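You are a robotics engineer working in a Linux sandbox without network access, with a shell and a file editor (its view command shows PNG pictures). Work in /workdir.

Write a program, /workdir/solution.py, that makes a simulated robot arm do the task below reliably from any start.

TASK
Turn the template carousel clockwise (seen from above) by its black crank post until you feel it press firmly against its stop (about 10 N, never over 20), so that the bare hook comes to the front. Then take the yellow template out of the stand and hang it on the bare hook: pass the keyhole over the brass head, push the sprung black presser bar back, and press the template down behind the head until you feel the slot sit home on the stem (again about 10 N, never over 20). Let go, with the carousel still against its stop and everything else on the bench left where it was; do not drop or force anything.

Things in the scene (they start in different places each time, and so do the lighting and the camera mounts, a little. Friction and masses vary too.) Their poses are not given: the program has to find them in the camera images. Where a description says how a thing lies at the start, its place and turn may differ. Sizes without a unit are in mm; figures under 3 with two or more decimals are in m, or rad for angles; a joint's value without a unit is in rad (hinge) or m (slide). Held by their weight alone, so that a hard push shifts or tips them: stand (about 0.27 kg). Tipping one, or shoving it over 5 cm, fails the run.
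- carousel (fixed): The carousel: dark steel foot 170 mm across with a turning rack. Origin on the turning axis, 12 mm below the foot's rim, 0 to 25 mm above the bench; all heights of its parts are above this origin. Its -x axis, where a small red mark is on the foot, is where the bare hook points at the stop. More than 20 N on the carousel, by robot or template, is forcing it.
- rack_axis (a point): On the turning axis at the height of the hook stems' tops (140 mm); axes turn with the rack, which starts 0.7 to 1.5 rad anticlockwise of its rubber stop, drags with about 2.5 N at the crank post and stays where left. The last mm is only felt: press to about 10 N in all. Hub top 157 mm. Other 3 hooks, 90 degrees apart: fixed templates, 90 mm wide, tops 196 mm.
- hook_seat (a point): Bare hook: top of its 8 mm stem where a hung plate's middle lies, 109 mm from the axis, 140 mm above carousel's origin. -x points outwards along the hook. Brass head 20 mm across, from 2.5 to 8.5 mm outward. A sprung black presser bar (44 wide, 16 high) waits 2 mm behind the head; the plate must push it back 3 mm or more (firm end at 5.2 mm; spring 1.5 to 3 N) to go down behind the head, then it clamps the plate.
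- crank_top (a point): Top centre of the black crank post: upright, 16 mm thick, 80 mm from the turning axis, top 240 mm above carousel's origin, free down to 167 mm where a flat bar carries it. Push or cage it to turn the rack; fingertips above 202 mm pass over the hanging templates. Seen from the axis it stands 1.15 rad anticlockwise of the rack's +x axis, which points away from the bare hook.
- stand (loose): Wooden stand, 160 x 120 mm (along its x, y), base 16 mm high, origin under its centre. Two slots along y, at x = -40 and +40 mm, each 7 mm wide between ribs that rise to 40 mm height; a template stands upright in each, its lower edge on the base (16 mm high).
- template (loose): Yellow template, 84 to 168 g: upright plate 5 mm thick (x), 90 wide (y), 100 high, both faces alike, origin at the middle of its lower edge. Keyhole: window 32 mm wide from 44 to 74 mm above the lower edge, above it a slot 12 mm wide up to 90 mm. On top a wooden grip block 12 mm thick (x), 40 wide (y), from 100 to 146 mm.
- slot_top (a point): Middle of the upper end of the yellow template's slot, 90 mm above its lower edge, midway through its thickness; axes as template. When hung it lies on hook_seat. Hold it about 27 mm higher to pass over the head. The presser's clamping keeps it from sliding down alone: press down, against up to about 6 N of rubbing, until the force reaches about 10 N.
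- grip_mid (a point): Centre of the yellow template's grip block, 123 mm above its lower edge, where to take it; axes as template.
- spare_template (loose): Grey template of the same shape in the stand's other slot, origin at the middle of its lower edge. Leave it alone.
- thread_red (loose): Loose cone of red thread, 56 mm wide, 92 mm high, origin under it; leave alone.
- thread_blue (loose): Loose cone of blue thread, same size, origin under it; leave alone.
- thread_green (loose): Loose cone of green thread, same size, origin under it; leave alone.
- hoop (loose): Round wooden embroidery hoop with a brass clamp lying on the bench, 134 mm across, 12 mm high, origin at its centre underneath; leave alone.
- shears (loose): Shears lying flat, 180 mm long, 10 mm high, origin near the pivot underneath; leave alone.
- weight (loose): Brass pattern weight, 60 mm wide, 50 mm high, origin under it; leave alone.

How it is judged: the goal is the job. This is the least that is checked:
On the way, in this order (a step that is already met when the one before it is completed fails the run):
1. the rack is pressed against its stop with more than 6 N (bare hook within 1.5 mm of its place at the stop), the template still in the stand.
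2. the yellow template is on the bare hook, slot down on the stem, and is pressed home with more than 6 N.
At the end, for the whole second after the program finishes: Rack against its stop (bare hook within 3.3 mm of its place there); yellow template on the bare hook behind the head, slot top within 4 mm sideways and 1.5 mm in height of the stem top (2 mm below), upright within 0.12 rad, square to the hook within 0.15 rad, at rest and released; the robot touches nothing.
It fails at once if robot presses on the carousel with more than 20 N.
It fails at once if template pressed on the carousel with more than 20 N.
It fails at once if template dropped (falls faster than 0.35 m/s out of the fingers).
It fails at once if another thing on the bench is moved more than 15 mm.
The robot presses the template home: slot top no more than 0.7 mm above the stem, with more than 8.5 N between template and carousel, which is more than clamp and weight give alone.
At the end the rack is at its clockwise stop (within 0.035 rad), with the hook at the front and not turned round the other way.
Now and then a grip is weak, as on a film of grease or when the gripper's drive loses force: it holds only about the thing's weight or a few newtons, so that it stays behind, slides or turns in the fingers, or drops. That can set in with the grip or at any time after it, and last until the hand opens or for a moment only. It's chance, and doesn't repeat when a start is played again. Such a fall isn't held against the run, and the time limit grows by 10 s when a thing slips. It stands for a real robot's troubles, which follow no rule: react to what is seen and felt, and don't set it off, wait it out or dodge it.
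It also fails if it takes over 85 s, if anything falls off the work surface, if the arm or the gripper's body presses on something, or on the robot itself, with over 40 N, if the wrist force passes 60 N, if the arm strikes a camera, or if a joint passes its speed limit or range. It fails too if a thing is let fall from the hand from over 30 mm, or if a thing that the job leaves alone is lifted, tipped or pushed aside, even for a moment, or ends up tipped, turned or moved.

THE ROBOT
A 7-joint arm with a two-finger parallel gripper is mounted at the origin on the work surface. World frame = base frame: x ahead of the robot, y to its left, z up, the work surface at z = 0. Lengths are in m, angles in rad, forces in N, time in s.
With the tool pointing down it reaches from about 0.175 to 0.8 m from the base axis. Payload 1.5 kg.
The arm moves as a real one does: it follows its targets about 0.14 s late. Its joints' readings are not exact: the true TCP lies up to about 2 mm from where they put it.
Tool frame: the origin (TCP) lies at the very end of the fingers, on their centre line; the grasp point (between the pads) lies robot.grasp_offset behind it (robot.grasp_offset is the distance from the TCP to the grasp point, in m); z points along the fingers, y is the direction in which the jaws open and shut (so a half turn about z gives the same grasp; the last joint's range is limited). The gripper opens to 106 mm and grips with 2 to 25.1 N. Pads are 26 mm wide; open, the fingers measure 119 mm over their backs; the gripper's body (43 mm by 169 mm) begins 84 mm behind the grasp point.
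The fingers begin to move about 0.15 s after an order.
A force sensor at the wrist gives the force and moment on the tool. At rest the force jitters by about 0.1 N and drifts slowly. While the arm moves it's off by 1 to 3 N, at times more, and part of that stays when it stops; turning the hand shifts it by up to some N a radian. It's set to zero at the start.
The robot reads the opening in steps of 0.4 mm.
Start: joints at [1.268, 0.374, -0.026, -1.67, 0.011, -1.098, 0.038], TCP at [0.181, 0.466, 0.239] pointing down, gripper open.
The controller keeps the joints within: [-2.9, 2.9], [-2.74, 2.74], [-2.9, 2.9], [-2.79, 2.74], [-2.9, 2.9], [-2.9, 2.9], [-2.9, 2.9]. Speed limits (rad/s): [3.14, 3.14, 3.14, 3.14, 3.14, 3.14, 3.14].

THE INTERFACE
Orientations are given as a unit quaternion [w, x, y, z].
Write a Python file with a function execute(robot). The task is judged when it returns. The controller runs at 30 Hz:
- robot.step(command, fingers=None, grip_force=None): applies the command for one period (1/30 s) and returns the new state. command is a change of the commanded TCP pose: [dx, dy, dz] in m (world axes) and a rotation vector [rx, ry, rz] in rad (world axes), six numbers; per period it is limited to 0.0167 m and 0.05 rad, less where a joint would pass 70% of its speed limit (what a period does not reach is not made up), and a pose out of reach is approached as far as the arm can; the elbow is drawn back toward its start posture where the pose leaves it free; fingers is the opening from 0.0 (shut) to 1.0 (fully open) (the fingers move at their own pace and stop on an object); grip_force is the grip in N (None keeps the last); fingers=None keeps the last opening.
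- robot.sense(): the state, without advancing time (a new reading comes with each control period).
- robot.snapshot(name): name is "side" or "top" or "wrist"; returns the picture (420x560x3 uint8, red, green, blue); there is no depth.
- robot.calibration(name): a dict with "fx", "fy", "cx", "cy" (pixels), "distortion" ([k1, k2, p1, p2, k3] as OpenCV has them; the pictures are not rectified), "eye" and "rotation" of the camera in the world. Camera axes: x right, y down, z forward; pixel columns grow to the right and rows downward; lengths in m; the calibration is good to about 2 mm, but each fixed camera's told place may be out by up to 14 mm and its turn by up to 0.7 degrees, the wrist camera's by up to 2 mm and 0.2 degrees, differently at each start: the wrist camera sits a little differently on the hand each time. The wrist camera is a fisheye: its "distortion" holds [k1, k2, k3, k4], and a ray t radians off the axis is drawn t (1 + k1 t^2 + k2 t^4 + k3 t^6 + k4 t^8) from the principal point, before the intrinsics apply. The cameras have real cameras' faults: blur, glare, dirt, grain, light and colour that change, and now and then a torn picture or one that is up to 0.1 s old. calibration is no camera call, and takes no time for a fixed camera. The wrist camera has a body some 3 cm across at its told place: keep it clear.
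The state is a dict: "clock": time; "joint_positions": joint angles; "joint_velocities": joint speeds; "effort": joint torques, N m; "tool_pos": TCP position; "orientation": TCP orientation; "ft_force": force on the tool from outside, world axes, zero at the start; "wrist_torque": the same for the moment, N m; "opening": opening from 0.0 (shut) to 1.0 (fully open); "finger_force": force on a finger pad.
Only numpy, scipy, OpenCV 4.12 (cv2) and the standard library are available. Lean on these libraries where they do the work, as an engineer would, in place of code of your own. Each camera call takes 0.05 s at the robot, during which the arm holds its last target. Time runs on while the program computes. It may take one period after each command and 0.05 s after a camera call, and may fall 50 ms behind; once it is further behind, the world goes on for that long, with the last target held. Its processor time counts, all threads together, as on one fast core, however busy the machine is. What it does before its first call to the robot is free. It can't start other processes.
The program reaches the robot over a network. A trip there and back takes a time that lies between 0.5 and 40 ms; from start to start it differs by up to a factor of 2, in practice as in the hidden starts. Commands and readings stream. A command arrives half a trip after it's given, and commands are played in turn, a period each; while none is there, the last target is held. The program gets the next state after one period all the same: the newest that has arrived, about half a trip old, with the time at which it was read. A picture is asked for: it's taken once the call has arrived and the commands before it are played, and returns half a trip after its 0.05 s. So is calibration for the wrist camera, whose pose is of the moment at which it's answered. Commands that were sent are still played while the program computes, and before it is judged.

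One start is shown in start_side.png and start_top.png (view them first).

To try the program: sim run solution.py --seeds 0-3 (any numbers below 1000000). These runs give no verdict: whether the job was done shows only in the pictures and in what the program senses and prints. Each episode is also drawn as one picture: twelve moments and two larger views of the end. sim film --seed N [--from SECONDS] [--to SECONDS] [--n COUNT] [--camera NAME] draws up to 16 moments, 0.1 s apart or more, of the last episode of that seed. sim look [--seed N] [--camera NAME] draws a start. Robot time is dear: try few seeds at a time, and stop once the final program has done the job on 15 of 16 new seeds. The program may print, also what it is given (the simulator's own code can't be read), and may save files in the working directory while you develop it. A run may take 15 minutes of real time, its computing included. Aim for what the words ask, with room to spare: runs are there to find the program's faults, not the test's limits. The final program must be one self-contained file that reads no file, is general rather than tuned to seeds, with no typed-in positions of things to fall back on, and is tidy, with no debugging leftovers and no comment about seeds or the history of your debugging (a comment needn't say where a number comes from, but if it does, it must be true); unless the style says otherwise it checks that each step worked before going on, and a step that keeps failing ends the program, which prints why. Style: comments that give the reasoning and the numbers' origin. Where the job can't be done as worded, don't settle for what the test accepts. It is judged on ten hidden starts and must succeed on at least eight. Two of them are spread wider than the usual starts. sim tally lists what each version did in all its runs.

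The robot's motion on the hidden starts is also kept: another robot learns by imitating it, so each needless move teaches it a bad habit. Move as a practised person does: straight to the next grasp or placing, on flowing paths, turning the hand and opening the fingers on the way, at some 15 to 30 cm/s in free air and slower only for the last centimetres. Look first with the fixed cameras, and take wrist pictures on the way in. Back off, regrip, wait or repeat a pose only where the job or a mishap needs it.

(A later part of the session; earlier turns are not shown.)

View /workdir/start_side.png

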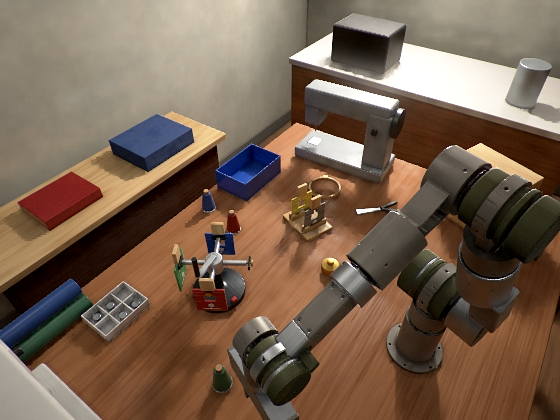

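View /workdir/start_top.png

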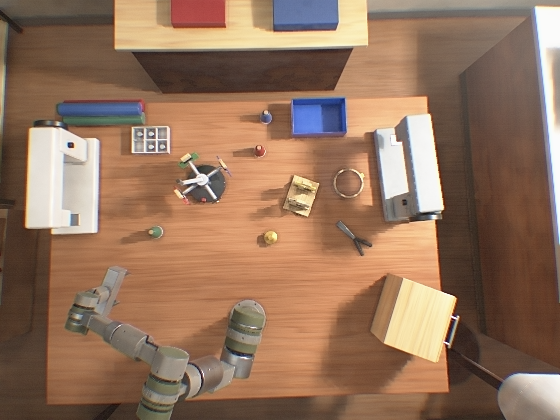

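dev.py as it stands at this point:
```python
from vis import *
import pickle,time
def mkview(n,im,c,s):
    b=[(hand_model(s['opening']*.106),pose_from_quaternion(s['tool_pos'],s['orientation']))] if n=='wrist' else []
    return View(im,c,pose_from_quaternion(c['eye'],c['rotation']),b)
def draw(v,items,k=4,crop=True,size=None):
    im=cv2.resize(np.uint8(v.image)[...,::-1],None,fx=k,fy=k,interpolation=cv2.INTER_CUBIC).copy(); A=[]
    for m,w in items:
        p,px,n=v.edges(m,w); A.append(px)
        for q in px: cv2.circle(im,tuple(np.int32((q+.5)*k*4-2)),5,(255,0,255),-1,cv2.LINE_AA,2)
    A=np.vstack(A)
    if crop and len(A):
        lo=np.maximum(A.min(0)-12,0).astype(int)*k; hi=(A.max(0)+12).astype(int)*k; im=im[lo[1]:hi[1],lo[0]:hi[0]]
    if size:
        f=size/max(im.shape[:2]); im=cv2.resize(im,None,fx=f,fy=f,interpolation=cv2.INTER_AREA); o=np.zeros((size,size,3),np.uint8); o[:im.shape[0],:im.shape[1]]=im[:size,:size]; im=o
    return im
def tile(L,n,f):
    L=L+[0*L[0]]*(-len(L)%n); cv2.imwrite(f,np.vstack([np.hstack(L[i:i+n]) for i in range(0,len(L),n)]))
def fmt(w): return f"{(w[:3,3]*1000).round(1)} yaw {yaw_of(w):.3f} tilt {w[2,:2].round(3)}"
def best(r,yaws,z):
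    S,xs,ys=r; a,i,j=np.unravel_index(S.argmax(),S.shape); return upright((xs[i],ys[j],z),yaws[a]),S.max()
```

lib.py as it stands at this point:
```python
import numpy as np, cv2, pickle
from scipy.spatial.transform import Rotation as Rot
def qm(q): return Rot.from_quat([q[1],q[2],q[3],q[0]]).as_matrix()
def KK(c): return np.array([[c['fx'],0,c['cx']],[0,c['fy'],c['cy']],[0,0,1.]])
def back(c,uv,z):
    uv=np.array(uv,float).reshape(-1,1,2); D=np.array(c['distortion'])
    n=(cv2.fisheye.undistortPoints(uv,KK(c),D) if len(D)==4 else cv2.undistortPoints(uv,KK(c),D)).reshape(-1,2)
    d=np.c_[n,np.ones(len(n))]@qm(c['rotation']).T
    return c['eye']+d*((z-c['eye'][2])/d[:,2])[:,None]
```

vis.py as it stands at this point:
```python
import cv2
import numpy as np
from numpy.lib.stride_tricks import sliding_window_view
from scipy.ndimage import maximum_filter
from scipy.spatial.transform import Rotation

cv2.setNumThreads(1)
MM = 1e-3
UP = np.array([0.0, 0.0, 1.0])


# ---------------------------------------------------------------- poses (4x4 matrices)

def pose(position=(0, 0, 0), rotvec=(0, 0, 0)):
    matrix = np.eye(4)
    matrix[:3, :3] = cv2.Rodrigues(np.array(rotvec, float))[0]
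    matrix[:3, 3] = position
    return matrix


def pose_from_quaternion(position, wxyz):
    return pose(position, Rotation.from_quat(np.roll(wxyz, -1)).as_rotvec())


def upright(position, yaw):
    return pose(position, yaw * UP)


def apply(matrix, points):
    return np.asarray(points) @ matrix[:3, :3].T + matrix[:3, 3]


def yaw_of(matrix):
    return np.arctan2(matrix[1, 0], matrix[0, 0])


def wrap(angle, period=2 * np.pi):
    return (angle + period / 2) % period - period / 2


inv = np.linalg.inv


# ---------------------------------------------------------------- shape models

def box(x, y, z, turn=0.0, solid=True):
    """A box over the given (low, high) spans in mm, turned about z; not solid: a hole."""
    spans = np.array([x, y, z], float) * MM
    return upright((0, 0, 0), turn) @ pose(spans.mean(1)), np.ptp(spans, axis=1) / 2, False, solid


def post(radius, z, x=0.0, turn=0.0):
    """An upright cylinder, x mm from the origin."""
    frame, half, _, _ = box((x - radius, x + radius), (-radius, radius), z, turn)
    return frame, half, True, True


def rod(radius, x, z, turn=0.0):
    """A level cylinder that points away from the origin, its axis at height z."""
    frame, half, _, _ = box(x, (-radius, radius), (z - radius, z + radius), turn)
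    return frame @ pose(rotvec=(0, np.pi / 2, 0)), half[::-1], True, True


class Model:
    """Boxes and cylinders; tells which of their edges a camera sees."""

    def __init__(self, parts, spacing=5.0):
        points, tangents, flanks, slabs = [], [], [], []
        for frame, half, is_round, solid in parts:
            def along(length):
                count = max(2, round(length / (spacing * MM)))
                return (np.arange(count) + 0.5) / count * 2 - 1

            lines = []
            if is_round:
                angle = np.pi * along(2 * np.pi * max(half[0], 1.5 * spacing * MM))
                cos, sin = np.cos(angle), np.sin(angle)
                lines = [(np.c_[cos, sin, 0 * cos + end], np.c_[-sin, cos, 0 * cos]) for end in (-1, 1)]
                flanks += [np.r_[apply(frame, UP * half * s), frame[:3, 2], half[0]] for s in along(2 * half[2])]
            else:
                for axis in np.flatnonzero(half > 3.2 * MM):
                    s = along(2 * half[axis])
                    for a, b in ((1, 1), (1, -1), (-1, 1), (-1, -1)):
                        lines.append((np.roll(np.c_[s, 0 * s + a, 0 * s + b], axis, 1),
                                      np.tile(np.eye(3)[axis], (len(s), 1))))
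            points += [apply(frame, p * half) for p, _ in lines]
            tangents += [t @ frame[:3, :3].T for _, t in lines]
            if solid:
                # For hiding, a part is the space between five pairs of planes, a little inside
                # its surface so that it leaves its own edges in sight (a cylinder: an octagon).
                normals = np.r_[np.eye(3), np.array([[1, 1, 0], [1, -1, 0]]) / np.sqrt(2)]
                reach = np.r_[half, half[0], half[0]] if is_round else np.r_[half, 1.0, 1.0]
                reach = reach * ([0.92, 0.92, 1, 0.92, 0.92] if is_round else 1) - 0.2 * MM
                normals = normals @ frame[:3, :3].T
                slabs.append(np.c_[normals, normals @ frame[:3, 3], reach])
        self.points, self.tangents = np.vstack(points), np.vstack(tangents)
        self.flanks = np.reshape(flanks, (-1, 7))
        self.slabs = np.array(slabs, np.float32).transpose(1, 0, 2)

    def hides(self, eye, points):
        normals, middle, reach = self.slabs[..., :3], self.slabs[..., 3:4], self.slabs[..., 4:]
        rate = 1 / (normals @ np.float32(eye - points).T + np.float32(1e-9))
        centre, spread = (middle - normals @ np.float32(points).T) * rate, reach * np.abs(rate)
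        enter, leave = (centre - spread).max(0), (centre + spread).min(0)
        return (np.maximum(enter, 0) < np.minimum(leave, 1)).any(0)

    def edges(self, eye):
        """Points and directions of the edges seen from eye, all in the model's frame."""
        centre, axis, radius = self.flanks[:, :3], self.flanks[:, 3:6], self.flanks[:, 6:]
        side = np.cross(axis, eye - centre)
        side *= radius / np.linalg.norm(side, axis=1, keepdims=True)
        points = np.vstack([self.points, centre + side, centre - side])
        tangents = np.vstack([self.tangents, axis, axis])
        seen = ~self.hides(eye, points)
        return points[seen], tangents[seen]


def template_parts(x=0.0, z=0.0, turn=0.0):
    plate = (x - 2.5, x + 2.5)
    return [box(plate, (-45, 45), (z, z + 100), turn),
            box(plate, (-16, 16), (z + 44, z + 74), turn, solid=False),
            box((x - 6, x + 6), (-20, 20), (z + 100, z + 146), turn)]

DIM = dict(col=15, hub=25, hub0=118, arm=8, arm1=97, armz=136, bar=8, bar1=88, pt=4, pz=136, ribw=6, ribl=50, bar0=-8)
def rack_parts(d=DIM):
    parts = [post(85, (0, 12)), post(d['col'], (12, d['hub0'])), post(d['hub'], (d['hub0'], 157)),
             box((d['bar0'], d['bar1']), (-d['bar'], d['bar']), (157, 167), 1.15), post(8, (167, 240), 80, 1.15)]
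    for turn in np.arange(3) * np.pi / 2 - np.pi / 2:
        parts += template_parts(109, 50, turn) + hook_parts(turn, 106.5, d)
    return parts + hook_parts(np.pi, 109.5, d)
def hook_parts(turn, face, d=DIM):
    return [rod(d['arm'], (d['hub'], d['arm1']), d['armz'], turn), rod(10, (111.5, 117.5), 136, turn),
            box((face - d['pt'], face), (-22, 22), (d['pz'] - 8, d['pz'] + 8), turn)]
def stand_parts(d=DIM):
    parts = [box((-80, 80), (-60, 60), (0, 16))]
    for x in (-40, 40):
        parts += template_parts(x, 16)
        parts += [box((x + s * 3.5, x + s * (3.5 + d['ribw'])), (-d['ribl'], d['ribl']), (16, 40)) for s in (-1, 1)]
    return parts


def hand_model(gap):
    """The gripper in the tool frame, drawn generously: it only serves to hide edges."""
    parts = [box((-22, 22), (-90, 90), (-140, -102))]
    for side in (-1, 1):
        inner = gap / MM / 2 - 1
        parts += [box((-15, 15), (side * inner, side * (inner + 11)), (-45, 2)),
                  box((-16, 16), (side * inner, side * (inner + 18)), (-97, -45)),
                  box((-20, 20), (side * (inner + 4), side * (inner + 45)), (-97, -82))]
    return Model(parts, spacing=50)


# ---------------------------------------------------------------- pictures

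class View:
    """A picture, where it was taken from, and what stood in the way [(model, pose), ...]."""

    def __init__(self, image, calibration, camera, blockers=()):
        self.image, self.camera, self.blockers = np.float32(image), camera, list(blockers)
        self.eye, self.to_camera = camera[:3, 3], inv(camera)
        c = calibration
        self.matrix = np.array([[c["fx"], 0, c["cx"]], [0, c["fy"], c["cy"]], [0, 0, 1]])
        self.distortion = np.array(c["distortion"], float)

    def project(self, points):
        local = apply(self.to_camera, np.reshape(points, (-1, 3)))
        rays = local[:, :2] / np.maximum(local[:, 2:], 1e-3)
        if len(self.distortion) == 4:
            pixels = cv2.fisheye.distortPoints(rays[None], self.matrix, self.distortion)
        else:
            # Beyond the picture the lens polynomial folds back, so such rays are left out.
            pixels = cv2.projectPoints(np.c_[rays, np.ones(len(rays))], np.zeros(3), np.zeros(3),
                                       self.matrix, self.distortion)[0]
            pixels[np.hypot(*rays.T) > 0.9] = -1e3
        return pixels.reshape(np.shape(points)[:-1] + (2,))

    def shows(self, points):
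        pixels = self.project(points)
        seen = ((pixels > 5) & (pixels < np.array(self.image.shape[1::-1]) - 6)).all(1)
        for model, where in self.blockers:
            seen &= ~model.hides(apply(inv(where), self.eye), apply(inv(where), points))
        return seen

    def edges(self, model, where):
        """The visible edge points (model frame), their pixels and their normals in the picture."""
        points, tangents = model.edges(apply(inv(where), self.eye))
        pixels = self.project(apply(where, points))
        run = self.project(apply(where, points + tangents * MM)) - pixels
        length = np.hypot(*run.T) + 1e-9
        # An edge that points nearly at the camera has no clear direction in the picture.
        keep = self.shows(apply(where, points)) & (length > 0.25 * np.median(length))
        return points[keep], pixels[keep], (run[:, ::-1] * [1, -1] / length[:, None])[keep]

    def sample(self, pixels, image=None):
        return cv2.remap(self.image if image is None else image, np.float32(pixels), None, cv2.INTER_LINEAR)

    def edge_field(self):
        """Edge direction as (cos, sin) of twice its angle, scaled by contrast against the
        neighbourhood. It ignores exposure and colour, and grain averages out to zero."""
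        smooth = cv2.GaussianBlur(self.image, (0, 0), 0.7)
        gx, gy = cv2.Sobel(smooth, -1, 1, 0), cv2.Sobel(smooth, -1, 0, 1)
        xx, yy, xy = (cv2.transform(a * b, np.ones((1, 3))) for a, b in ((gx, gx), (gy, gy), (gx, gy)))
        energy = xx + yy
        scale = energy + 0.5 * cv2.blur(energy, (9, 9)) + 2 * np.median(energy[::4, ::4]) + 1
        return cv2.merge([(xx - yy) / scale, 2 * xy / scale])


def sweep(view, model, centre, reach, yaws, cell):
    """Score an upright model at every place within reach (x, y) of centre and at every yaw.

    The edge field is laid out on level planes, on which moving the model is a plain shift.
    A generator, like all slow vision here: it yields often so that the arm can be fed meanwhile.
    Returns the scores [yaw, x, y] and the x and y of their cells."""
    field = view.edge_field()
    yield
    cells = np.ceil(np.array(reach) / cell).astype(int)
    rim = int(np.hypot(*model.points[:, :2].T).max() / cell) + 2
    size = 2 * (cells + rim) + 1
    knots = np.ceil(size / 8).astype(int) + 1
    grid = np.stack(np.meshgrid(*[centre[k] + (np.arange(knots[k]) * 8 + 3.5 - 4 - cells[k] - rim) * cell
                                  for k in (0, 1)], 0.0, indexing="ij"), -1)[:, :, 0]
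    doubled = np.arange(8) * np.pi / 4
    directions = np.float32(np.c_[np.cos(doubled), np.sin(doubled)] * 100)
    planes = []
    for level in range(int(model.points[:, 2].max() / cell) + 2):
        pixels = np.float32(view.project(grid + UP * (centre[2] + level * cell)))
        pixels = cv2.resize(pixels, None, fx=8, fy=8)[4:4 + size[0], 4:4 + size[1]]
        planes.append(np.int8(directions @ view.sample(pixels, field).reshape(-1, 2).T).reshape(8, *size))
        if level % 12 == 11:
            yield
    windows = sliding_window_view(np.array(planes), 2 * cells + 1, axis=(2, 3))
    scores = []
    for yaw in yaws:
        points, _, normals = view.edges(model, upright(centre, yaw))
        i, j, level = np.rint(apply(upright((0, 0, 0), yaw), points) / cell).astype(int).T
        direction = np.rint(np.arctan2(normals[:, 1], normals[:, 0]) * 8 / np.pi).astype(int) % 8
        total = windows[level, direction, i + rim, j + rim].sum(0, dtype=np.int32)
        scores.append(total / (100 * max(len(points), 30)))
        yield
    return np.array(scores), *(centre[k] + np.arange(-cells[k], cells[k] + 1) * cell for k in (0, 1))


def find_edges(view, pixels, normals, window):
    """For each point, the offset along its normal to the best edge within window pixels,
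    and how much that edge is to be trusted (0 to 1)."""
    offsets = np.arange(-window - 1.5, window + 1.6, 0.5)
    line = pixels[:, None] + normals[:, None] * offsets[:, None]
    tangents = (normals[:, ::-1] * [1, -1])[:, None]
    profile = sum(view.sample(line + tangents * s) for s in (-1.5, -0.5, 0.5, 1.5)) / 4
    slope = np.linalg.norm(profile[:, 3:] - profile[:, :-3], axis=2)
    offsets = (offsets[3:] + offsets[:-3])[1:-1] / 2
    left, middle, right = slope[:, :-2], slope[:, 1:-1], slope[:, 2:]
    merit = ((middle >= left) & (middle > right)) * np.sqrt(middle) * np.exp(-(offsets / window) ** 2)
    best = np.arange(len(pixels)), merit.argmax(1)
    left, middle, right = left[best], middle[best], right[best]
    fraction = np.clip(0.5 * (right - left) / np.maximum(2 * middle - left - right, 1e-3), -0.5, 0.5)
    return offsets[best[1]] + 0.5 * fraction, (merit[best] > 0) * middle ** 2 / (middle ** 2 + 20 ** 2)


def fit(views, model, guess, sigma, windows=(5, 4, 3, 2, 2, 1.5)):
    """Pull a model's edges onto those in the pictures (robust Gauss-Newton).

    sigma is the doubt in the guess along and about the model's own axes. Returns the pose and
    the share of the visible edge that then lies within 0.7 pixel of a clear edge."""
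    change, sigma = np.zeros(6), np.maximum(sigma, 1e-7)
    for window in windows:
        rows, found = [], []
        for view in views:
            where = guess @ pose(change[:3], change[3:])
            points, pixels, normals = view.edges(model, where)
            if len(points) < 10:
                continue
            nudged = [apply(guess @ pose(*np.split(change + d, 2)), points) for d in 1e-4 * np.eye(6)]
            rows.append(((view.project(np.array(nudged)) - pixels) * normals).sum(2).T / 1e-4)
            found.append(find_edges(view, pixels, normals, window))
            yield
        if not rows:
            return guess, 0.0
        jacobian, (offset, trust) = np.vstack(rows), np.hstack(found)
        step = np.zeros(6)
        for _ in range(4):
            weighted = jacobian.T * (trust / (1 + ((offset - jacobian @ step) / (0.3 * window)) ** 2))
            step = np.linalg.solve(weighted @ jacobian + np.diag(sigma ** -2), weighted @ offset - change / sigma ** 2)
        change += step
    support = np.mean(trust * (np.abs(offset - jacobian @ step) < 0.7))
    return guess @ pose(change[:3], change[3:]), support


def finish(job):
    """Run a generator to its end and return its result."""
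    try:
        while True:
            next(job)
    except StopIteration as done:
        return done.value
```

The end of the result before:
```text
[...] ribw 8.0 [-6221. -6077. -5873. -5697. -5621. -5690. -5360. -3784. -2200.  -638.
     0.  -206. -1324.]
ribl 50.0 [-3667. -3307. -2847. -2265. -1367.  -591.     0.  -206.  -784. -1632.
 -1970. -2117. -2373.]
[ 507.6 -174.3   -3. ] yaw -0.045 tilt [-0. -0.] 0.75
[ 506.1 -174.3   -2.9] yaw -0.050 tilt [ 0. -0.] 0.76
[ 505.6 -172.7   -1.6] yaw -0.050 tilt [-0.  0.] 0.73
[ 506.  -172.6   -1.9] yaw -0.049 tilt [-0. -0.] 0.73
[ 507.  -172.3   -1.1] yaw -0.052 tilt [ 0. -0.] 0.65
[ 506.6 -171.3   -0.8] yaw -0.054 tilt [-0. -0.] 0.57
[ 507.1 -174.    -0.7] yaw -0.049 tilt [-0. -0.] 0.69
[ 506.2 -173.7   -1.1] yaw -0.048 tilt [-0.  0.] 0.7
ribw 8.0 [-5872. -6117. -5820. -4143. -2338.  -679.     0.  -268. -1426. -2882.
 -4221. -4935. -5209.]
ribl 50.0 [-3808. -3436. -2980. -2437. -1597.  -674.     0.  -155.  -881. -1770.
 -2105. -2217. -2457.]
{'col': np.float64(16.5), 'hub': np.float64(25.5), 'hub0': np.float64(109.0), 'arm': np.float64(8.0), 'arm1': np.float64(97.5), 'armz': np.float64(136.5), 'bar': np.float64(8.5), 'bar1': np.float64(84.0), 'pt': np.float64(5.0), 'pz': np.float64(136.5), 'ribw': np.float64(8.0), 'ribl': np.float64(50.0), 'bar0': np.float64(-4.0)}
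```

```bash
cd /workdir; python3 - <<'E'
import re
s=open('vis.py').read()
a=s.index("DIM = dict"); b=s.index("def hand_model")
s=s[:a]+'''
def hook_parts(turn, presser_face):
    # The arm's and the presser's thickness were measured in wrist pictures.
    return [rod(8, (25, 97.5), 136, turn), rod(10, (111.5, 117.5), 136, turn),
            box((presser_face - 5, presser_face), (-22, 22), (128, 144), turn)]


def rack_parts():
    # Column, hub and flat bar: widths measured in wrist pictures, heights from the description.
    parts = [post(85, (0, 12)), post(16, (12, 110)), post(25, (110, 157)),
             box((-4, 84), (-8.5, 8.5), (157, 167), CRANK_BEARING), post(8, (167, 240), 80, CRANK_BEARING)]
    for turn in (-np.pi / 2, 0, np.pi / 2):
        parts += template_parts(109, 50, turn) + hook_parts(turn, 106.5)
    return parts + hook_parts(np.pi, 109.5)


def stand_parts(filled=(-40, 40)):
    # The ribs' length and thickness were measured in wrist pictures.
    parts = [box((-80, 80), (-60, 60), (0, 16))]
    parts += [box((x + s * 3.5, x + s * 11.5), (-50, 50), (16, 40)) for x in (-40, 40) for s in (-1, 1)]
    return parts + [part for x in filled for part in template_parts(x, 16)]


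'''+s[b:]
s=s.replace("UP = np.array([0.0, 0.0, 1.0])\n","UP = np.array([0.0, 0.0, 1.0])\nCRANK_BEARING = 1.15\n")
open('vis.py','w').write(s)
E
cat > t4.py <<'E'
from dev import *
from scipy.signal import lfilter
from scipy.optimize import least_squares
log,pics=pickle.load(open('d/p1.pkl','rb'))
t=np.array([s['clock'] for P,q,s in log]); P=np.array([P for P,q,s in log]); X=np.array([s['tool_pos'] for P,q,s in log])
k=(t>3)&(t<11)
T=np.arange(0,t[-1],.001); C=np.array([np.interp(T,t,P[:,i]) for i in range(3)]).T
def r(p):
    a=np.exp(-.001/p[1]); Y=lfilter([1-a],[1,-a],C-C[0],axis=0)+C[0]
    return (np.array([np.interp(t-p[0],T,Y[:,i]) for i in range(3)]).T+p[2:]-X)[k].ravel()*1000
o=least_squares(r,[.05,.08,0,0,0],diff_step=None,x_scale=.01); print(o.x,np.std(o.fun))
# mark
v=mkview(*pics[9]); w=upright((.6569,-.008,.0015),0)
from lib import back
for z in (.014,.018,.022):
  for i,uv in ((9,(874/2.5,180/2.5)),(10,(1026/2.5,654/2.5))):
    p=back(pics[i][2],[np.array(uv)-.3],z)[0]-w[:3,3]; print(z,np.hypot(*p[:2]),np.arctan2(-p[1],-p[0]))
E
python3 t4.py
```

```text
[0.09921506 0.0532305  0.0022235  0.00302152 0.00601873] 0.5916988578586645
0.014 0.0742367151725066 -0.34133541297018316
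0.014 0.07382289655518602 -0.3004310915048519
0.018 0.07481985371281244 -0.32264368860702514
0.018 0.07572112652299502 -0.26703501611149155
0.022 0.07542872339254197 -0.30424738516649374
0.022 0.07769962849401764 -0.2353057728729117
```

```bash
cd /workdir; cat > t5.py <<'E'
from dev import *
from scipy.optimize import least_squares
log,pics=pickle.load(open('d/p1.pkl','rb'))
Q=np.array([s['joint_positions'] for P,q,s in log])[::4]; X=np.array([s['tool_pos'] for P,q,s in log])[::4]
O=[pose_from_quaternion((0,0,0),s['orientation'])[:3,:3] for P,q,s in log][::4]
def fk(q,p):
    T=pose()
    for i,(ax,off) in enumerate([((0,0,1),(0,0,0)),((0,1,0),(0,0,p[0])),((0,0,1),(0,p[6],0)),((0,-1,0),(p[4],0,p[1])),((0,0,1),(p[5],0,0)),((0,-1,0),(0,p[7],p[2])),((0,0,1),(p[8],0,p[3]))]):
        T=T@pose(off,np.array(ax)*q[i])
    return T
print(fk(Q[0],np.zeros(9))[:3,:3],O[0])
o=least_squares(lambda p:(np.array([fk(q,p)[:3,3] for q in Q])-X).ravel()*1000,[.3,.4,.4,.3,0,0,0,0,0]); print(o.x.round(4),np.std(o.fun))
E
python3 t5.py
```

```text
[[-0.36109813 -0.93250632 -0.00633307]
 [-0.9324227   0.36115107 -0.01256275]
 [ 0.01400204  0.00136871 -0.99990103]] [[ 0.36109813  0.93250632 -0.00633307]
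 [ 0.9324227  -0.36115107 -0.01256275]
 [-0.01400204 -0.00136871 -0.99990103]]
[ 0.2455  0.47    0.3702  0.297  -0.0271 -0.0089  0.0919 -0.1156 -0.0228] 2.4559151689902863
```

```bash
cd /workdir; cat >> t5.py <<'E'
def fk2(q,p):
    T=pose()
    for i,ax in enumerate([(0,0,1),(0,1,0),(0,0,1),(0,-1,0),(0,0,1),(0,-1,0),(0,0,1)]):
        T=T@pose(p[3*i:3*i+3],np.array(ax)*q[i])
    return apply(T,p[21:24])
p0=np.zeros(24); w=np.ones(24)*30; w[[5,11,17,23]]=.01
o=least_squares(lambda p:np.r_[(np.array([fk2(q,p) for q in Q])-X).ravel()*1000,p*w/10],p0); print(o.x.reshape(8,3).round(4),np.std(o.fun))
E
python3 t5.py | tail -9
```

```text
[ 0.2455  0.47    0.3702  0.297  -0.0271 -0.0089  0.0919 -0.1156 -0.0228] 2.4559151689902863
[[ 0.     -0.      0.    ]
 [-0.      0.0485  0.2866]
 [ 0.      0.0485  0.    ]
 [-0.     -0.0372  0.4666]
 [-0.     -0.0372  0.    ]
 [ 0.     -0.0233  0.3727]
 [-0.     -0.0233  0.    ]
 [ 0.      0.      0.3136]] 0.014172239840584933
```

```bash
cd /workdir; cat > ctl.py <<'E'

RACK, RACK_OUTLINE = Model(rack_parts(), 4), Model(rack_parts(), 10)
STAND, STAND_OUTLINE = Model(stand_parts(), 4), Model(stand_parts(), 10)
TEMPLATE = Model(template_parts(), 2)
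PERIOD = 1 / 30
FULL_GAP = 0.106
GAP = 0.046
START = (0.181, 0.466, 0.239)
GRIP = pose((0, 0, 0.1135)) @ upright((0, 0, 0), np.pi / 2) @ pose(rotvec=(np.pi, 0, 0))
HUNG = pose((-0.109, 0, 0.050))


class Failure(Exception):
    pass


def tool_pose(vector):
    return pose(vector[:3], Rotation.from_euler("ZYX", vector[3:] + np.array([0, 0, np.pi])).as_rotvec())


def tool_vector(matrix):
    yaw, tilt, roll = Rotation.from_matrix(matrix[:3, :3]).as_euler("ZYX")
    return np.r_[matrix[:3, 3], wrap(yaw - np.pi / 2) + np.pi / 2, tilt, wrap(roll - np.pi)]


def shift(vector):
    return np.r_[vector, 0, 0, 0]


class Arm:
    def __init__(self, robot):
        self.robot = robot
        self.states = [robot.sense()]
        self.target = np.r_[START, tool_vector(self.tool())[3], 0, 0]
        self.goal = self.target.copy()
        self.strokes, self.jobs = [], []
        self.gap = FULL_GAP
        self.calibration = {name: robot.calibration(name) for name in ("top", "side", "wrist")}
        wrist = self.calibration["wrist"]
        self.states.append(robot.sense())
        self.mount = inv(self.tool()) @ pose_from_quaternion(wrist["eye"], wrist["rotation"])

    def tool(self):
        return pose_from_quaternion(self.states[-1]["tool_pos"], self.states[-1]["orientation"])

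    def force(self, count=2):
        return np.mean([s["ft_force"] for s in self.states[-count:]], axis=0)

    def opening(self):
        return self.states[-1]["opening"] * FULL_GAP

    def follow(self, path, seconds):
        self.strokes.append([path, 0, max(2, round(seconds / PERIOD))])
        self.goal = self.goal + path(1.0) - path(0.0)

    def go(self, goal, speed=0.2):
        change = goal - self.goal
        length, turn = np.linalg.norm(change[:3]), np.linalg.norm(change[3:])
        self.follow(lambda u: u * change, max(length / speed, np.sqrt(6 * length / 1.0), turn / 0.8, 0.25))

    def remaining(self):
        return max((total - done for _, done, total in self.strokes), default=0) * PERIOD

    def halt(self):
        self.strokes, self.goal = [], self.target.copy()

    def tick(self, nudge=(0, 0, 0)):
        target = self.target + shift(nudge)
        self.goal = self.goal + shift(nudge)
        for stroke in self.strokes:
            path, done, total = stroke
            before, after = (u * u * (3 - 2 * u) for u in (done / total, (done + 1) / total))
            target = target + path(after) - path(before)
            stroke[1] += 1
        self.strokes = [s for s in self.strokes if s[1] < s[2]]
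        turn = Rotation.from_matrix((tool_pose(target) @ inv(tool_pose(self.target)))[:3, :3]).as_rotvec()
        command = np.r_[target[:3] - self.target[:3], turn]
        self.states.append(self.robot.step(command, fingers=self.gap / FULL_GAP, grip_force=25.0))
        self.target = target

    def run(self, until=0.0):
        while self.remaining() > until:
            self.tick()

    def wait(self, seconds):
        for _ in range(round(seconds / PERIOD)):
            self.tick()

    def think(self, job):
        try:
            while True:
                deadline = time.process_time() + 0.018
                while time.process_time() < deadline:
                    next(job)
                self.tick()
        except StopIteration as done:
            return done.value

    def look(self, name="wrist"):
        image, calibration = self.robot.snapshot(name), self.calibration[name]
        before = self.states[-1]
        self.states.append(self.robot.sense())
        if name != "wrist":
            return View(image, calibration, pose_from_quaternion(calibration["eye"], calibration["rotation"]))
        after = self.states[-1]
        u = np.clip(1 - 0.05 / max(after["clock"] - before["clock"], 1e-3), 0, 1)
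        tool = pose_from_quaternion(*((1 - u) * before[k] + u * after[k] * np.sign(before[k] @ after[k])
                                      for k in ("tool_pos", "orientation")))
        view = View(image, calibration, tool @ self.mount, [(hand_model(self.opening()), tool)])
        view.tool = tool
        return view

    def press(self, direction, zero, force, travel, speed, gain=1.0):
        moved = 0.0
        while moved < travel:
            felt = (zero - self.force()) @ direction
            if felt > force - 0.3:
                return True
            step = min(speed, gain * MM * (force + 1.5 - felt)) * PERIOD
            self.tick(direction * step)
            moved += step
        return False


def peak(scores, xs, ys, yaws, z):
    a, i, j = np.unravel_index(scores.argmax(), scores.shape)
    return upright((xs[i], ys[j], z), yaws[a])


def survey(views, model, z, yaws):
    maps = []
    for view in views:
        scores, xs, ys = yield from sweep(view, model, np.array([0.55, 0, z]), (0.3, 0.55), yaws, 0.007)
        maps.append(scores)
    total = 0
    for scores in maps:
        total = total + np.array([cv2.dilate(s, np.ones((9, 9))) for s in np.float32(scores)])
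        yield
    a, i, j = np.unravel_index(total.argmax(), total.shape)
    near = np.ix_(np.abs(yaws - yaws[a]) < 0.15, np.abs(xs - xs[i]) < 0.036, np.abs(ys - ys[j]) < 0.036)
    return [peak(scores[near], xs[near[1].ravel()], ys[near[2].ravel()], yaws[near[0].ravel()], z) for scores in maps]


def locate(view, outline, model, guess, heights, reach=0.05, turn=0.2):
    yaws = yaw_of(guess) + np.arange(-turn, turn + 0.01, 0.05)
    found = []
    for z in heights:
        scores, xs, ys = yield from sweep(view, outline, np.r_[guess[:2, 3], z], (reach, reach), yaws, 0.004)
        found.append((scores.max(), peak(scores, xs, ys, yaws, z)))
    start = max(found, key=lambda f: f[0])[1]
    return (yield from fit([view], model, start, (0.01, 0.01, 0.005, 0, 0, 0.1), (4, 3, 2, 2, 1.5)))


def mark_evidence(view, rack, yaws):
    points = rack[:3, 3] + np.c_[-0.074 * np.cos(yaws), -0.074 * np.sin(yaws), 0 * yaws + 0.015]
    red = view.sample(view.project(points)[None])[0] @ [1, -2, 1]
    seen = view.shows(points) & ~RACK.hides(apply(inv(rack), view.eye), apply(inv(rack), points))
    return np.where(seen, red, np.nan)


def yellowness(view, stand):
    values = []
    y, z = np.meshgrid([-40, -32, -24, 24, 32, 40], [50, 65, 80, 95, 110])
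    for x in (-40, 40):
        points = np.vstack([np.c_[0 * y.ravel() + x + s, y.ravel(), z.ravel()] for s in (-2.5, 2.5)]
                           + [np.c_[0 * y[0] + x, y[0], 0 * y[0] + 116]] * 3
                           + [np.c_[0 * z[:, 0] + x, 0 * z[:, 0] + s, z[:, 0]] for s in (-45, 45)]) * MM
        points = apply(stand, points[~STAND.hides(apply(inv(stand), view.eye), points)])
        points = points[view.shows(points)]
        if len(points) < 8:
            return 0.0
        r, g, b = view.sample(view.project(points)[None])[0].T
        values.append(np.mean((2 * g - r - b + (g - b)) / (r + g + b + 60)))
    return values[1] - values[0]


def within_reach(vector):
    vector = vector.copy()
    while vector[4] > -0.45 and np.linalg.norm(apply(tool_pose(vector), -0.3136 * UP) - 0.2866 * UP) > 0.80:
        vector[4] -= 0.01
    return vector


def crank_vector(rack, rack_yaw, height, lead=0.0):
    bearing = rack_yaw + CRANK_BEARING
    post_at = rack[:3, 3] + [0.08 * np.cos(bearing), 0.08 * np.sin(bearing), height]
    yaw = min(bearing, np.arctan2(post_at[1], post_at[0]) + 2.4)
    return np.r_[post_at + lead * np.array([np.sin(yaw), -np.cos(yaw), 0]), yaw, 0, 0]


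def note(arm, *a):
    print(f"{arm.states[-1]['clock']:.2f}", *[f"{(x[:3,3]*1000).round(1).tolist()} yaw {yaw_of(x):.3f} tilt {x[2,:2].round(3)}" if isinstance(x, np.ndarray) and x.shape == (4, 4) else np.round(x, 3) if isinstance(x, (float, np.ndarray)) else x for x in a])


def execute(robot):
    arm = Arm(robot)
    fixed = [arm.look("top"), arm.look("side")]
    racks = finish(survey(fixed, RACK_OUTLINE, 0.012, np.arange(-0.2, 2.4, 0.1)))
    rack = upright(np.mean([r[:3, 3] for r in racks], 0), np.mean([yaw_of(r) for r in racks]))
    note(arm, "coarse", *racks)
    arm.gap = GAP
    arm.go(within_reach(crank_vector(rack, yaw_of(rack), 0.28)))
    stands = arm.think(survey(fixed, STAND_OUTLINE, 0, np.arange(-1.5, 1.6, 0.1)))
    note(arm, "stands", *stands)
    arm.run(0.45)
    view = arm.look()
    found, q = arm.think(locate(view, RACK_OUTLINE, RACK, rack, (0.004, 0.0125, 0.021)))
    note(arm, "rack", found, q)
    correction = found[:3, 3] - rack[:3, 3]
    rack = found
    stand = upright(np.mean([r[:3, 3] for r in stands], 0) + correction * [1, 1, 0], np.mean([yaw_of(r) for r in stands]))
    arm.go(within_reach(crank_vector(rack, yaw_of(rack), 0.26)))
    arm.run(0.15)
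    arm.go(within_reach(crank_vector(rack, yaw_of(rack), 0.214, 0.004)))
    arm.run(0.2)
    view2 = arm.look()
    rack, q = arm.think(fit([view2], RACK, rack, (0.01, 0.01, 0.005, 0, 0, 0.1)))
    note(arm, "rack", rack, q)
    yaws = yaw_of(rack) - np.arange(0.6, 1.6, 0.02)
    evidence = [mark_evidence(view, found, yaws), mark_evidence(view2, rack, yaws)]
    for v, r in zip(fixed, racks):
        evidence.append(mark_evidence(v, arm.think(fit([v], RACK_OUTLINE, r, (0.01, 0.01, 0.005, 0, 0, 0.1), (2, 1.5, 1.5)))[0], yaws))
    for e in evidence:
        print(np.nan_to_num(e, nan=-1).astype(int).tolist())
    stop = yaws[np.nanargmax(np.nanmax(evidence, 0))]
    note(arm, "stop", stop)
    lead = GAP / 2 - 0.008
    start, end = yaw_of(rack), stop + 0.2
    arm.go(within_reach(crank_vector(rack, start, 0.214, lead)))
    arm.run(0.15)
    arm.follow(lambda u: crank_vector(rack, start + u * (end - start), 0.214, lead), max(0.5, (start - end) / 0.8))
    arm.run()
    arm.wait(0.2)
    yaw = end
    zero = None
    n = 0
    while yaw > stop - 0.3:
        step = crank_vector(rack, yaw - 0.008 / 0.08 / 30, 0.214) - crank_vector(rack, yaw, 0.214)
        direction = step[:3] / np.linalg.norm(step[:3])
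        arm.tick(step[:3])
        yaw -= 0.008 / 0.08 / 30
        n += 1
        if n == 12:
            zero = arm.force(6)
        if n > 12 and (zero - arm.force()) @ direction > 2.5:
            break
    note(arm, "felt", yaw, zero)
    note(arm, "press", arm.press(direction, zero, 7.5, 0.01, 0.004), arm.force())
    arm.wait(0.3)
    note(arm, "held", arm.force())
    arm.go(arm.goal - shift(direction * 0.01))
    arm.run()
    arm.wait(0.3)
    note(arm, "free", arm.force())
    view = arm.look()
    rack, q = arm.think(locate(view, RACK_OUTLINE, RACK, upright(rack[:3, 3], yaw), [rack[2, 3]], 0.01, 0.1))
    note(arm, "rack", rack, q)
    arm.go(within_reach(arm.goal + shift(UP * 0.045)))
    arm.run(0.15)
    arm.go(tool_vector(stand @ pose((0, 0, 0.15)) @ GRIP))
    arm.run(0.6)
    view = arm.look()
    stand, q = arm.think(locate(view, STAND_OUTLINE, STAND, stand, [0.0]))
    side = yellowness(view, stand)
    note(arm, "stand", stand, q, side, [yellowness(v, s) for v, s in zip(fixed, stands)])
    slot = pose((0.04 * np.sign(side), 0, 0.016))
    arm.go(tool_vector(stand @ slot @ pose((0, 0, 0.055)) @ GRIP))
    arm.run()
    arm.wait(0.2)
    view = arm.look()
    stand, q = arm.think(fit([view], STAND, stand, (0.01, 0.01, 0.003, 0, 0, 0.1)))
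    note(arm, "stand", stand, q, yellowness(view, stand))
    template, q = arm.think(fit([view], TEMPLATE, stand @ slot, (0.001, 0.005, 0.001, 0, 0.02, 0.02), (3, 2, 1.5)))
    note(arm, "template", template, q, stand @ slot)
    arm.go(tool_vector(stand @ slot @ GRIP))
    arm.run()
    arm.gap = 0.0
    arm.wait(0.9)
    note(arm, "closed", arm.opening() * 1000, arm.states[-1]["finger_force"], arm.force())
    view = arm.look()
    held_sigma = (0.002, 0.005, 0.005, 0.05, 0.005, 0.005)
    template, q = arm.think(fit([view], TEMPLATE, view.tool @ inv(GRIP), held_sigma))
    note(arm, "held", GRIP @ inv(view.tool) @ template, q)
    arm.go(arm.goal + shift(UP * 0.165))
    arm.run(0.5)
    view = arm.look()
    template, q = arm.think(fit([view], TEMPLATE, view.tool @ inv(GRIP), held_sigma))
    note(arm, "held", GRIP @ inv(view.tool) @ template, q)
    held = inv(view.tool) @ template
    arm.run(0.1)
    front = tool_vector(rack @ HUNG @ pose((-0.026, 0, 0.027)) @ inv(held))
    arm.go(np.r_[front[:2], arm.goal[2], front[3:]])
    arm.run(0.25)
    arm.go(front)
    arm.run()
    for k in range(2):
        arm.wait(0.3)
        view = arm.look()
        template, q = arm.think(fit([view], TEMPLATE, view.tool @ held, held_sigma, (3, 2, 1.5)))
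        held = inv(view.tool) @ template
        note(arm, "held", GRIP @ held, q)
        view.blockers.append((TEMPLATE, template))
        rack, q = arm.think(fit([view], RACK, rack, (0.005, 0.005, 0.003, 0, 0, 0.05)))
        note(arm, "rack", rack, q)
        note(arm, "rel", inv(rack @ HUNG) @ arm.tool() @ held)
        want = tool_vector(rack @ HUNG @ pose((-0.02, 0, 0.027)) @ inv(held))
        arm.go(arm.goal + want - tool_vector(arm.tool()))
        arm.run()
    arm.wait(0.2)
    zero = arm.force(5)
    inward = rack[:3, 0]
    arm.go(arm.goal + shift(inward * 0.014), 0.03)
    arm.run()
    note(arm, "in", arm.press(inward, zero, 5.5, 0.015, 0.005), arm.force() - zero, inv(rack @ HUNG) @ arm.tool() @ held)
    arm.wait(0.2)
    arm.look()
    arm.go(arm.goal - shift(inward * 0.001))
    arm.run()
    note(arm, "down", arm.press(-UP, zero, 10, 0.035, 0.012), arm.force() - zero, inv(rack @ HUNG) @ arm.tool() @ held)
    arm.wait(0.3)
    note(arm, "home", arm.force() - zero, inv(rack @ HUNG) @ arm.tool() @ held)
    arm.look()
    arm.gap = GAP
    arm.wait(0.6)
    arm.go(arm.goal + shift(UP * 0.06))
    arm.run()
    arm.wait(0.2)
    view = arm.look()
    rack, q = arm.think(fit([view], RACK, rack, (0.005, 0.005, 0.003, 0, 0, 0.05)))
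    template, q2 = arm.think(fit([view], TEMPLATE, rack @ HUNG, held_sigma))
    note(arm, "end", rack, q, inv(rack @ HUNG) @ template, q2)
E
cat > harness.py <<'E'

_execute = execute
def execute(robot):
    import pickle, traceback, hashlib
    class Spy:
        grasp_offset = robot.grasp_offset
        def __init__(s): s.steps=[]; s.pics=[]; s.cal={}
        def sense(s): return robot.sense()
        def calibration(s,n): s.cal[n]=robot.calibration(n); return s.cal[n]
        def step(s,c,fingers=None,grip_force=None):
            st=robot.step(c,fingers=fingers,grip_force=grip_force); s.steps.append((np.array(c),fingers,st)); return st
        def snapshot(s,n):
            a=robot.sense(); im=robot.snapshot(n); s.pics.append([n,im,a,robot.sense(),None]); return im
    spy=Spy(); old=Arm.look
    def look(self,*a):
        v=old(self,*a); spy.pics[-1][4]=(v.camera,getattr(v,'tool',None)); return v
    Arm.look=look
    try: _execute(spy)
    except Exception: traceback.print_exc(file=__import__('sys').stdout)
    Arm.look=old
    tag=hashlib.md5(spy.cal['top']['eye'].tobytes()).hexdigest()[:4]
    print('LOG',tag)
    pickle.dump((spy.steps,spy.pics,spy.cal),open(f'd/r_{tag}.pkl','wb'))
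E
(echo "import time"; cat vis.py ctl.py harness.py) > run.py; time sim run run.py --seeds 0-1
```

```text
seed 0: ran (27.97 s, 0.22 s of it while the program computed)
  peaks (forces smoothed over 0.04 s; joint_speed as a share of its limit): {'wrist_N': 14.13, 'joint_speed': 0.36}
  printed:
    0.17 coarse [662.0, -7.0, 12.0] yaw 1.000 tilt [0. 0.] [634.0, 7.0, 12.0] yaw 1.000 tilt [0. 0.]
    0.86 stands [515.0, -175.0, 0.0] yaw -0.100 tilt [0. 0.] [494.0, -154.0, 0.0] yaw -0.100 tilt [0. 0.]
    3.21 rack [657.0, -9.3, 1.2] yaw 1.060 tilt [ 0. -0.] 0.518
    3.99 rack [656.5, -8.7, 0.9] yaw 1.062 tilt [ 0. -0.] 0.572
    [-1, -1, -1, -1, -1, -1, -1, -1, -1, -1, -1, -1, -1, -1, -1, -1, -1, -1, -1, -1, -1, -1, -1, -1, -1, -1, -1, -1, -1, -1, -1, -1, -1, -1, -1, -1, -1, -1, -1, -1, -1, -1, -1, -1, -1, -1, -1, -1, -1, -1]
    [6, 6, 7, 7, 6, 6, 5, 4, 4, 5, 6, 6, 5, 6, 6, 5, 4, 2, 0, -1, -1, -1, -1, -1, -1, -1, -1, -1, -1, -1, -1, -1, -1, -1, -1, -1, -1, -1, -1, -1, -1, -1, -1, -1, -1, 8, 4, 2, 3, 5]
    [7, 7, 7, 8, 8, 8, 8, 8, 7, 7, 7, 7, 7, 7, 8, 8, 9, 9, 9, 9, 9, 9, 9, 9, 9, 9, 10, 11, 12, 14, 15, 17, 19, 23, 26, 27, 28, 29, 30, 30, 30, 29, 27, 25, 23, 22, 20, 18, 17, 16]
    [-1, -1, -1, -1, -1, -1, -1, -1, -1, -1, -1, -1, -1, -1, -1, -1, -1, -1, -1, -1, -1, -1, -1, -1, -1, -1, -1, -1, -1, -1, -1, -1, -1, -1, -1, -1, -1, -1, -1, -1, -1, -1, -1, -1, -1, -1, -1, -1, -1, -1]
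    3.99 stop -0.318
    7.96 felt -0.334 [-1.302  1.859 -2.054]
    8.82 press True [-7.872  5.401  5.656]
    9.12 held [-9.109  5.69   7.026]
    9.69 free [ 0.863 -0.47  -0.04 ]
    9.88 rack [656.1, -8.9, 1.8] yaw -0.287 tilt [0. 0.] 0.656
    11.32 stand [505.8, -172.0, 0.3] yaw -0.048 tilt [-0.  0.] 0.52 0.21085906 [np.float32(0.06238886), np.float32(0.19103833)]
    12.33 stand [506.5, -172.2, -0.2] yaw -0.057 tilt [ 0. -0.] 0.622 0.21027951
    12.33 template [547.4, -174.7, 15.5] yaw -0.036 tilt [ 0.004 -0.   ] 0.702 [546.4, -174.5, 15.8] yaw -0.057 tilt [ 0. -0.]
    13.80 closed 11.882 24.986 [-1.517  0.3    4.532]
    13.88 held [0.4, 0.7, -2.6] yaw -0.002 tilt [0.003 0.021] 0.792
    14.46 held [0.1, 0.7, -2.4] yaw -0.002 tilt [0.001 0.019] 0.843
    16.88 held [-0.4, 0.9, -2.0] yaw -0.006 tilt [-0.003  0.02 ] 0.715
    16.98 rack [656.3, -8.8, 1.0] yaw -0.290 tilt [-0.  0.] 0.598
    16.98 rel [-26.7, -0.0, 28.3] yaw -0.002 tilt [-0.003  0.001]
    17.62 held [-0.5, 1.0, -2.0] yaw -0.009 tilt [-0.003  0.02 ] 0.716
    17.69 rack [656.2, -8.9, 1.1] yaw -0.290 tilt [-0.  0.] 0.586
    17.69 rel [-20.3, -0.5, 26.4] yaw -0.003 tilt [-0.001  0.   ]
    20.86 in True [-4.863  1.945  0.834] [1.8, 0.6, 26.8] yaw -0.000 tilt [-0.004  0.   ]
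    24.71 down True [-8.792  2.574  9.975] [1.9, -1.6, -2.7] yaw -0.002 tilt [-0.004 -0.003]
    25.01 home [-9.628  2.756 11.897] [1.9, -1.6, -2.7] yaw -0.002 tilt [-0.004 -0.003]
    26.64 end [656.1, -8.5, 1.3] yaw -0.286 tilt [-0.  0.] 0.564 [0.3, -2.6, -5.3] yaw 0.006 tilt [-0.002 -0.017] 0.633
    LOG 3658
seed 1: ran (25.91 s, 0.3 s of it while the program computed)
  peaks (forces smoothed over 0.04 s; joint_speed as a share of its limit): {'wrist_N': 12.63, 'joint_speed': 0.42}
  printed:
    0.19 coarse [606.0, 217.0, 12.0] yaw 1.200 tilt [0. 0.] [606.0, 196.0, 12.0] yaw 1.200 tilt [0. 0.]
    0.93 stands [438.0, -133.0, 0.0] yaw 0.100 tilt [0. 0.] [438.0, -161.0, 0.0] yaw 0.200 tilt [0. 0.]
    2.55 rack [618.2, 191.0, 2.3] yaw 1.217 tilt [0. 0.] 0.312
    3.37 rack [617.6, 191.4, 3.3] yaw 1.222 tilt [0. 0.] 0.437
    [-1, -1, -1, -1, -1, -1, -1, -1, -1, -1, -1, -1, -1, -1, -1, -1, -1, -1, -1, -1, -1, -1, -1, -1, -1, -1, -1, -1, -1, -1, -1, -1, -1, -1, -1, -1, -1, -1, -1, -1, -1, -1, -1, -1, -1, -1, -1, -1, -1, -1]
    [1, 2, 3, 3, 3, 3, 3, 3, 6, 17, 38, 63, 79, 81, 79, 73, 62, 45, 24, -1, -1, -1, -1, -1, -1, -1, -1, -1, -1, -1, -1, -1, -1, -1, -1, -1, -1, -1, -1, -1, -1, -1, -1, -1, 2, 2, 1, 0, 2, 2]
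    [3, 3, 3, 4, 6, 7, 9, 12, 16, 20, 27, 34, 41, 48, 56, 64, 71, 75, 79, 82, 82, 80, 79, 74, 67, 61, 54, 46, 38, 31, 25, 18, 14, 10, 6, 4, 3, 3, 2, 2, 2, 2, 2, 1, 1, 1, 2, 2, 2, 3]
    [-1, -1, -1, -1, -1, -1, -1, -1, -1, -1, -1, -1, -1, -1, -1, -1, -1, -1, -1, -1, -1, -1, -1, -1, -1, -1, -1, -1, -1, -1, -1, -1, -1, -1, -1, -1, -1, -1, -1, -1, -1, -1, -1, -1, -1, -1, -1, -1, -1, -1]
    3.40 stop 0.242
    7.10 felt 0.202 [-2.167  2.235 -1.028]
    7.87 press True [-9.535  2.286  4.753]
    8.17 held [-10.165   2.263   5.17 ]
    8.73 free [ 0.871  0.864 -0.374]
    8.89 rack [617.3, 192.6, 3.8] yaw 0.273 tilt [0. 0.] 0.471
    11.21 stand [438.8, -156.5, 0.3] yaw 0.137 tilt [ 0. -0.] 0.308 -0.22237268 [np.float32(-0.046218753), np.float32(-0.27013072)]
    12.30 stand [439.3, -158.2, -0.8] yaw 0.140 tilt [ 0. -0.] 0.519 -0.24654382
    12.30 template [399.8, -162.5, 14.9] yaw 0.137 tilt [0.005 0.   ] 0.595 [399.7, -163.7, 15.2] yaw 0.140 tilt [ 0. -0.]
    13.77 closed 11.882 24.874 [1.257 1.554 2.941]
    13.85 held [-0.5, -1.1, -0.1] yaw 0.001 tilt [ 0.01 -0.01] 0.619
    14.44 held [-1.3, -1.7, -4.8] yaw -0.001 tilt [-0.001  0.002] 0.626
    17.43 held [-1.6, -1.2, -9.0] yaw -0.003 tilt [-0.004  0.019] 0.668
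    17.49 rack [617.3, 192.6, 3.7] yaw 0.269 tilt [0. 0.] 0.51
    17.49 rel [-26.6, 0.2, 22.7] yaw 0.002 tilt [-0.002  0.017]
    18.15 held [-1.6, 0.6, -12.9] yaw -0.003 tilt [-0.005  0.044] 0.695
    18.25 rack [617.4, 192.6, 3.4] yaw 0.269 tilt [0. 0.] 0.495
    18.25 rel [-19.9, 1.5, 23.1] yaw -0.000 tilt [-0.001  0.024]
    19.42 in True [-5.086 -1.274  0.579] [-10.8, 0.3, 25.8] yaw -0.001 tilt [-0.01   0.001]
    22.63 down True [-0.228 -2.843 10.061] [-3.8, -4.3, 5.5] yaw -0.001 tilt [ 0.005 -0.005]
    22.93 home [-0.28  -2.758 11.248] [-3.8, -4.4, 5.4] yaw -0.001 tilt [ 0.005 -0.005]
    24.57 end [617.7, 192.6, 2.7] yaw 0.270 tilt [0. 0.] 0.472 [-3.0, -10.5, -7.5] yaw 0.008 tilt [ 0.001 -0.048] 0.631
    LOG 757e
seed 0 drawn, picture: /workdir/pics/film_4_0.png
seed 1 drawn, picture: /workdir/pics/film_4_1.png
2 run

real	1m9.274s
user	0m0.036s
sys	0m0.024s
```

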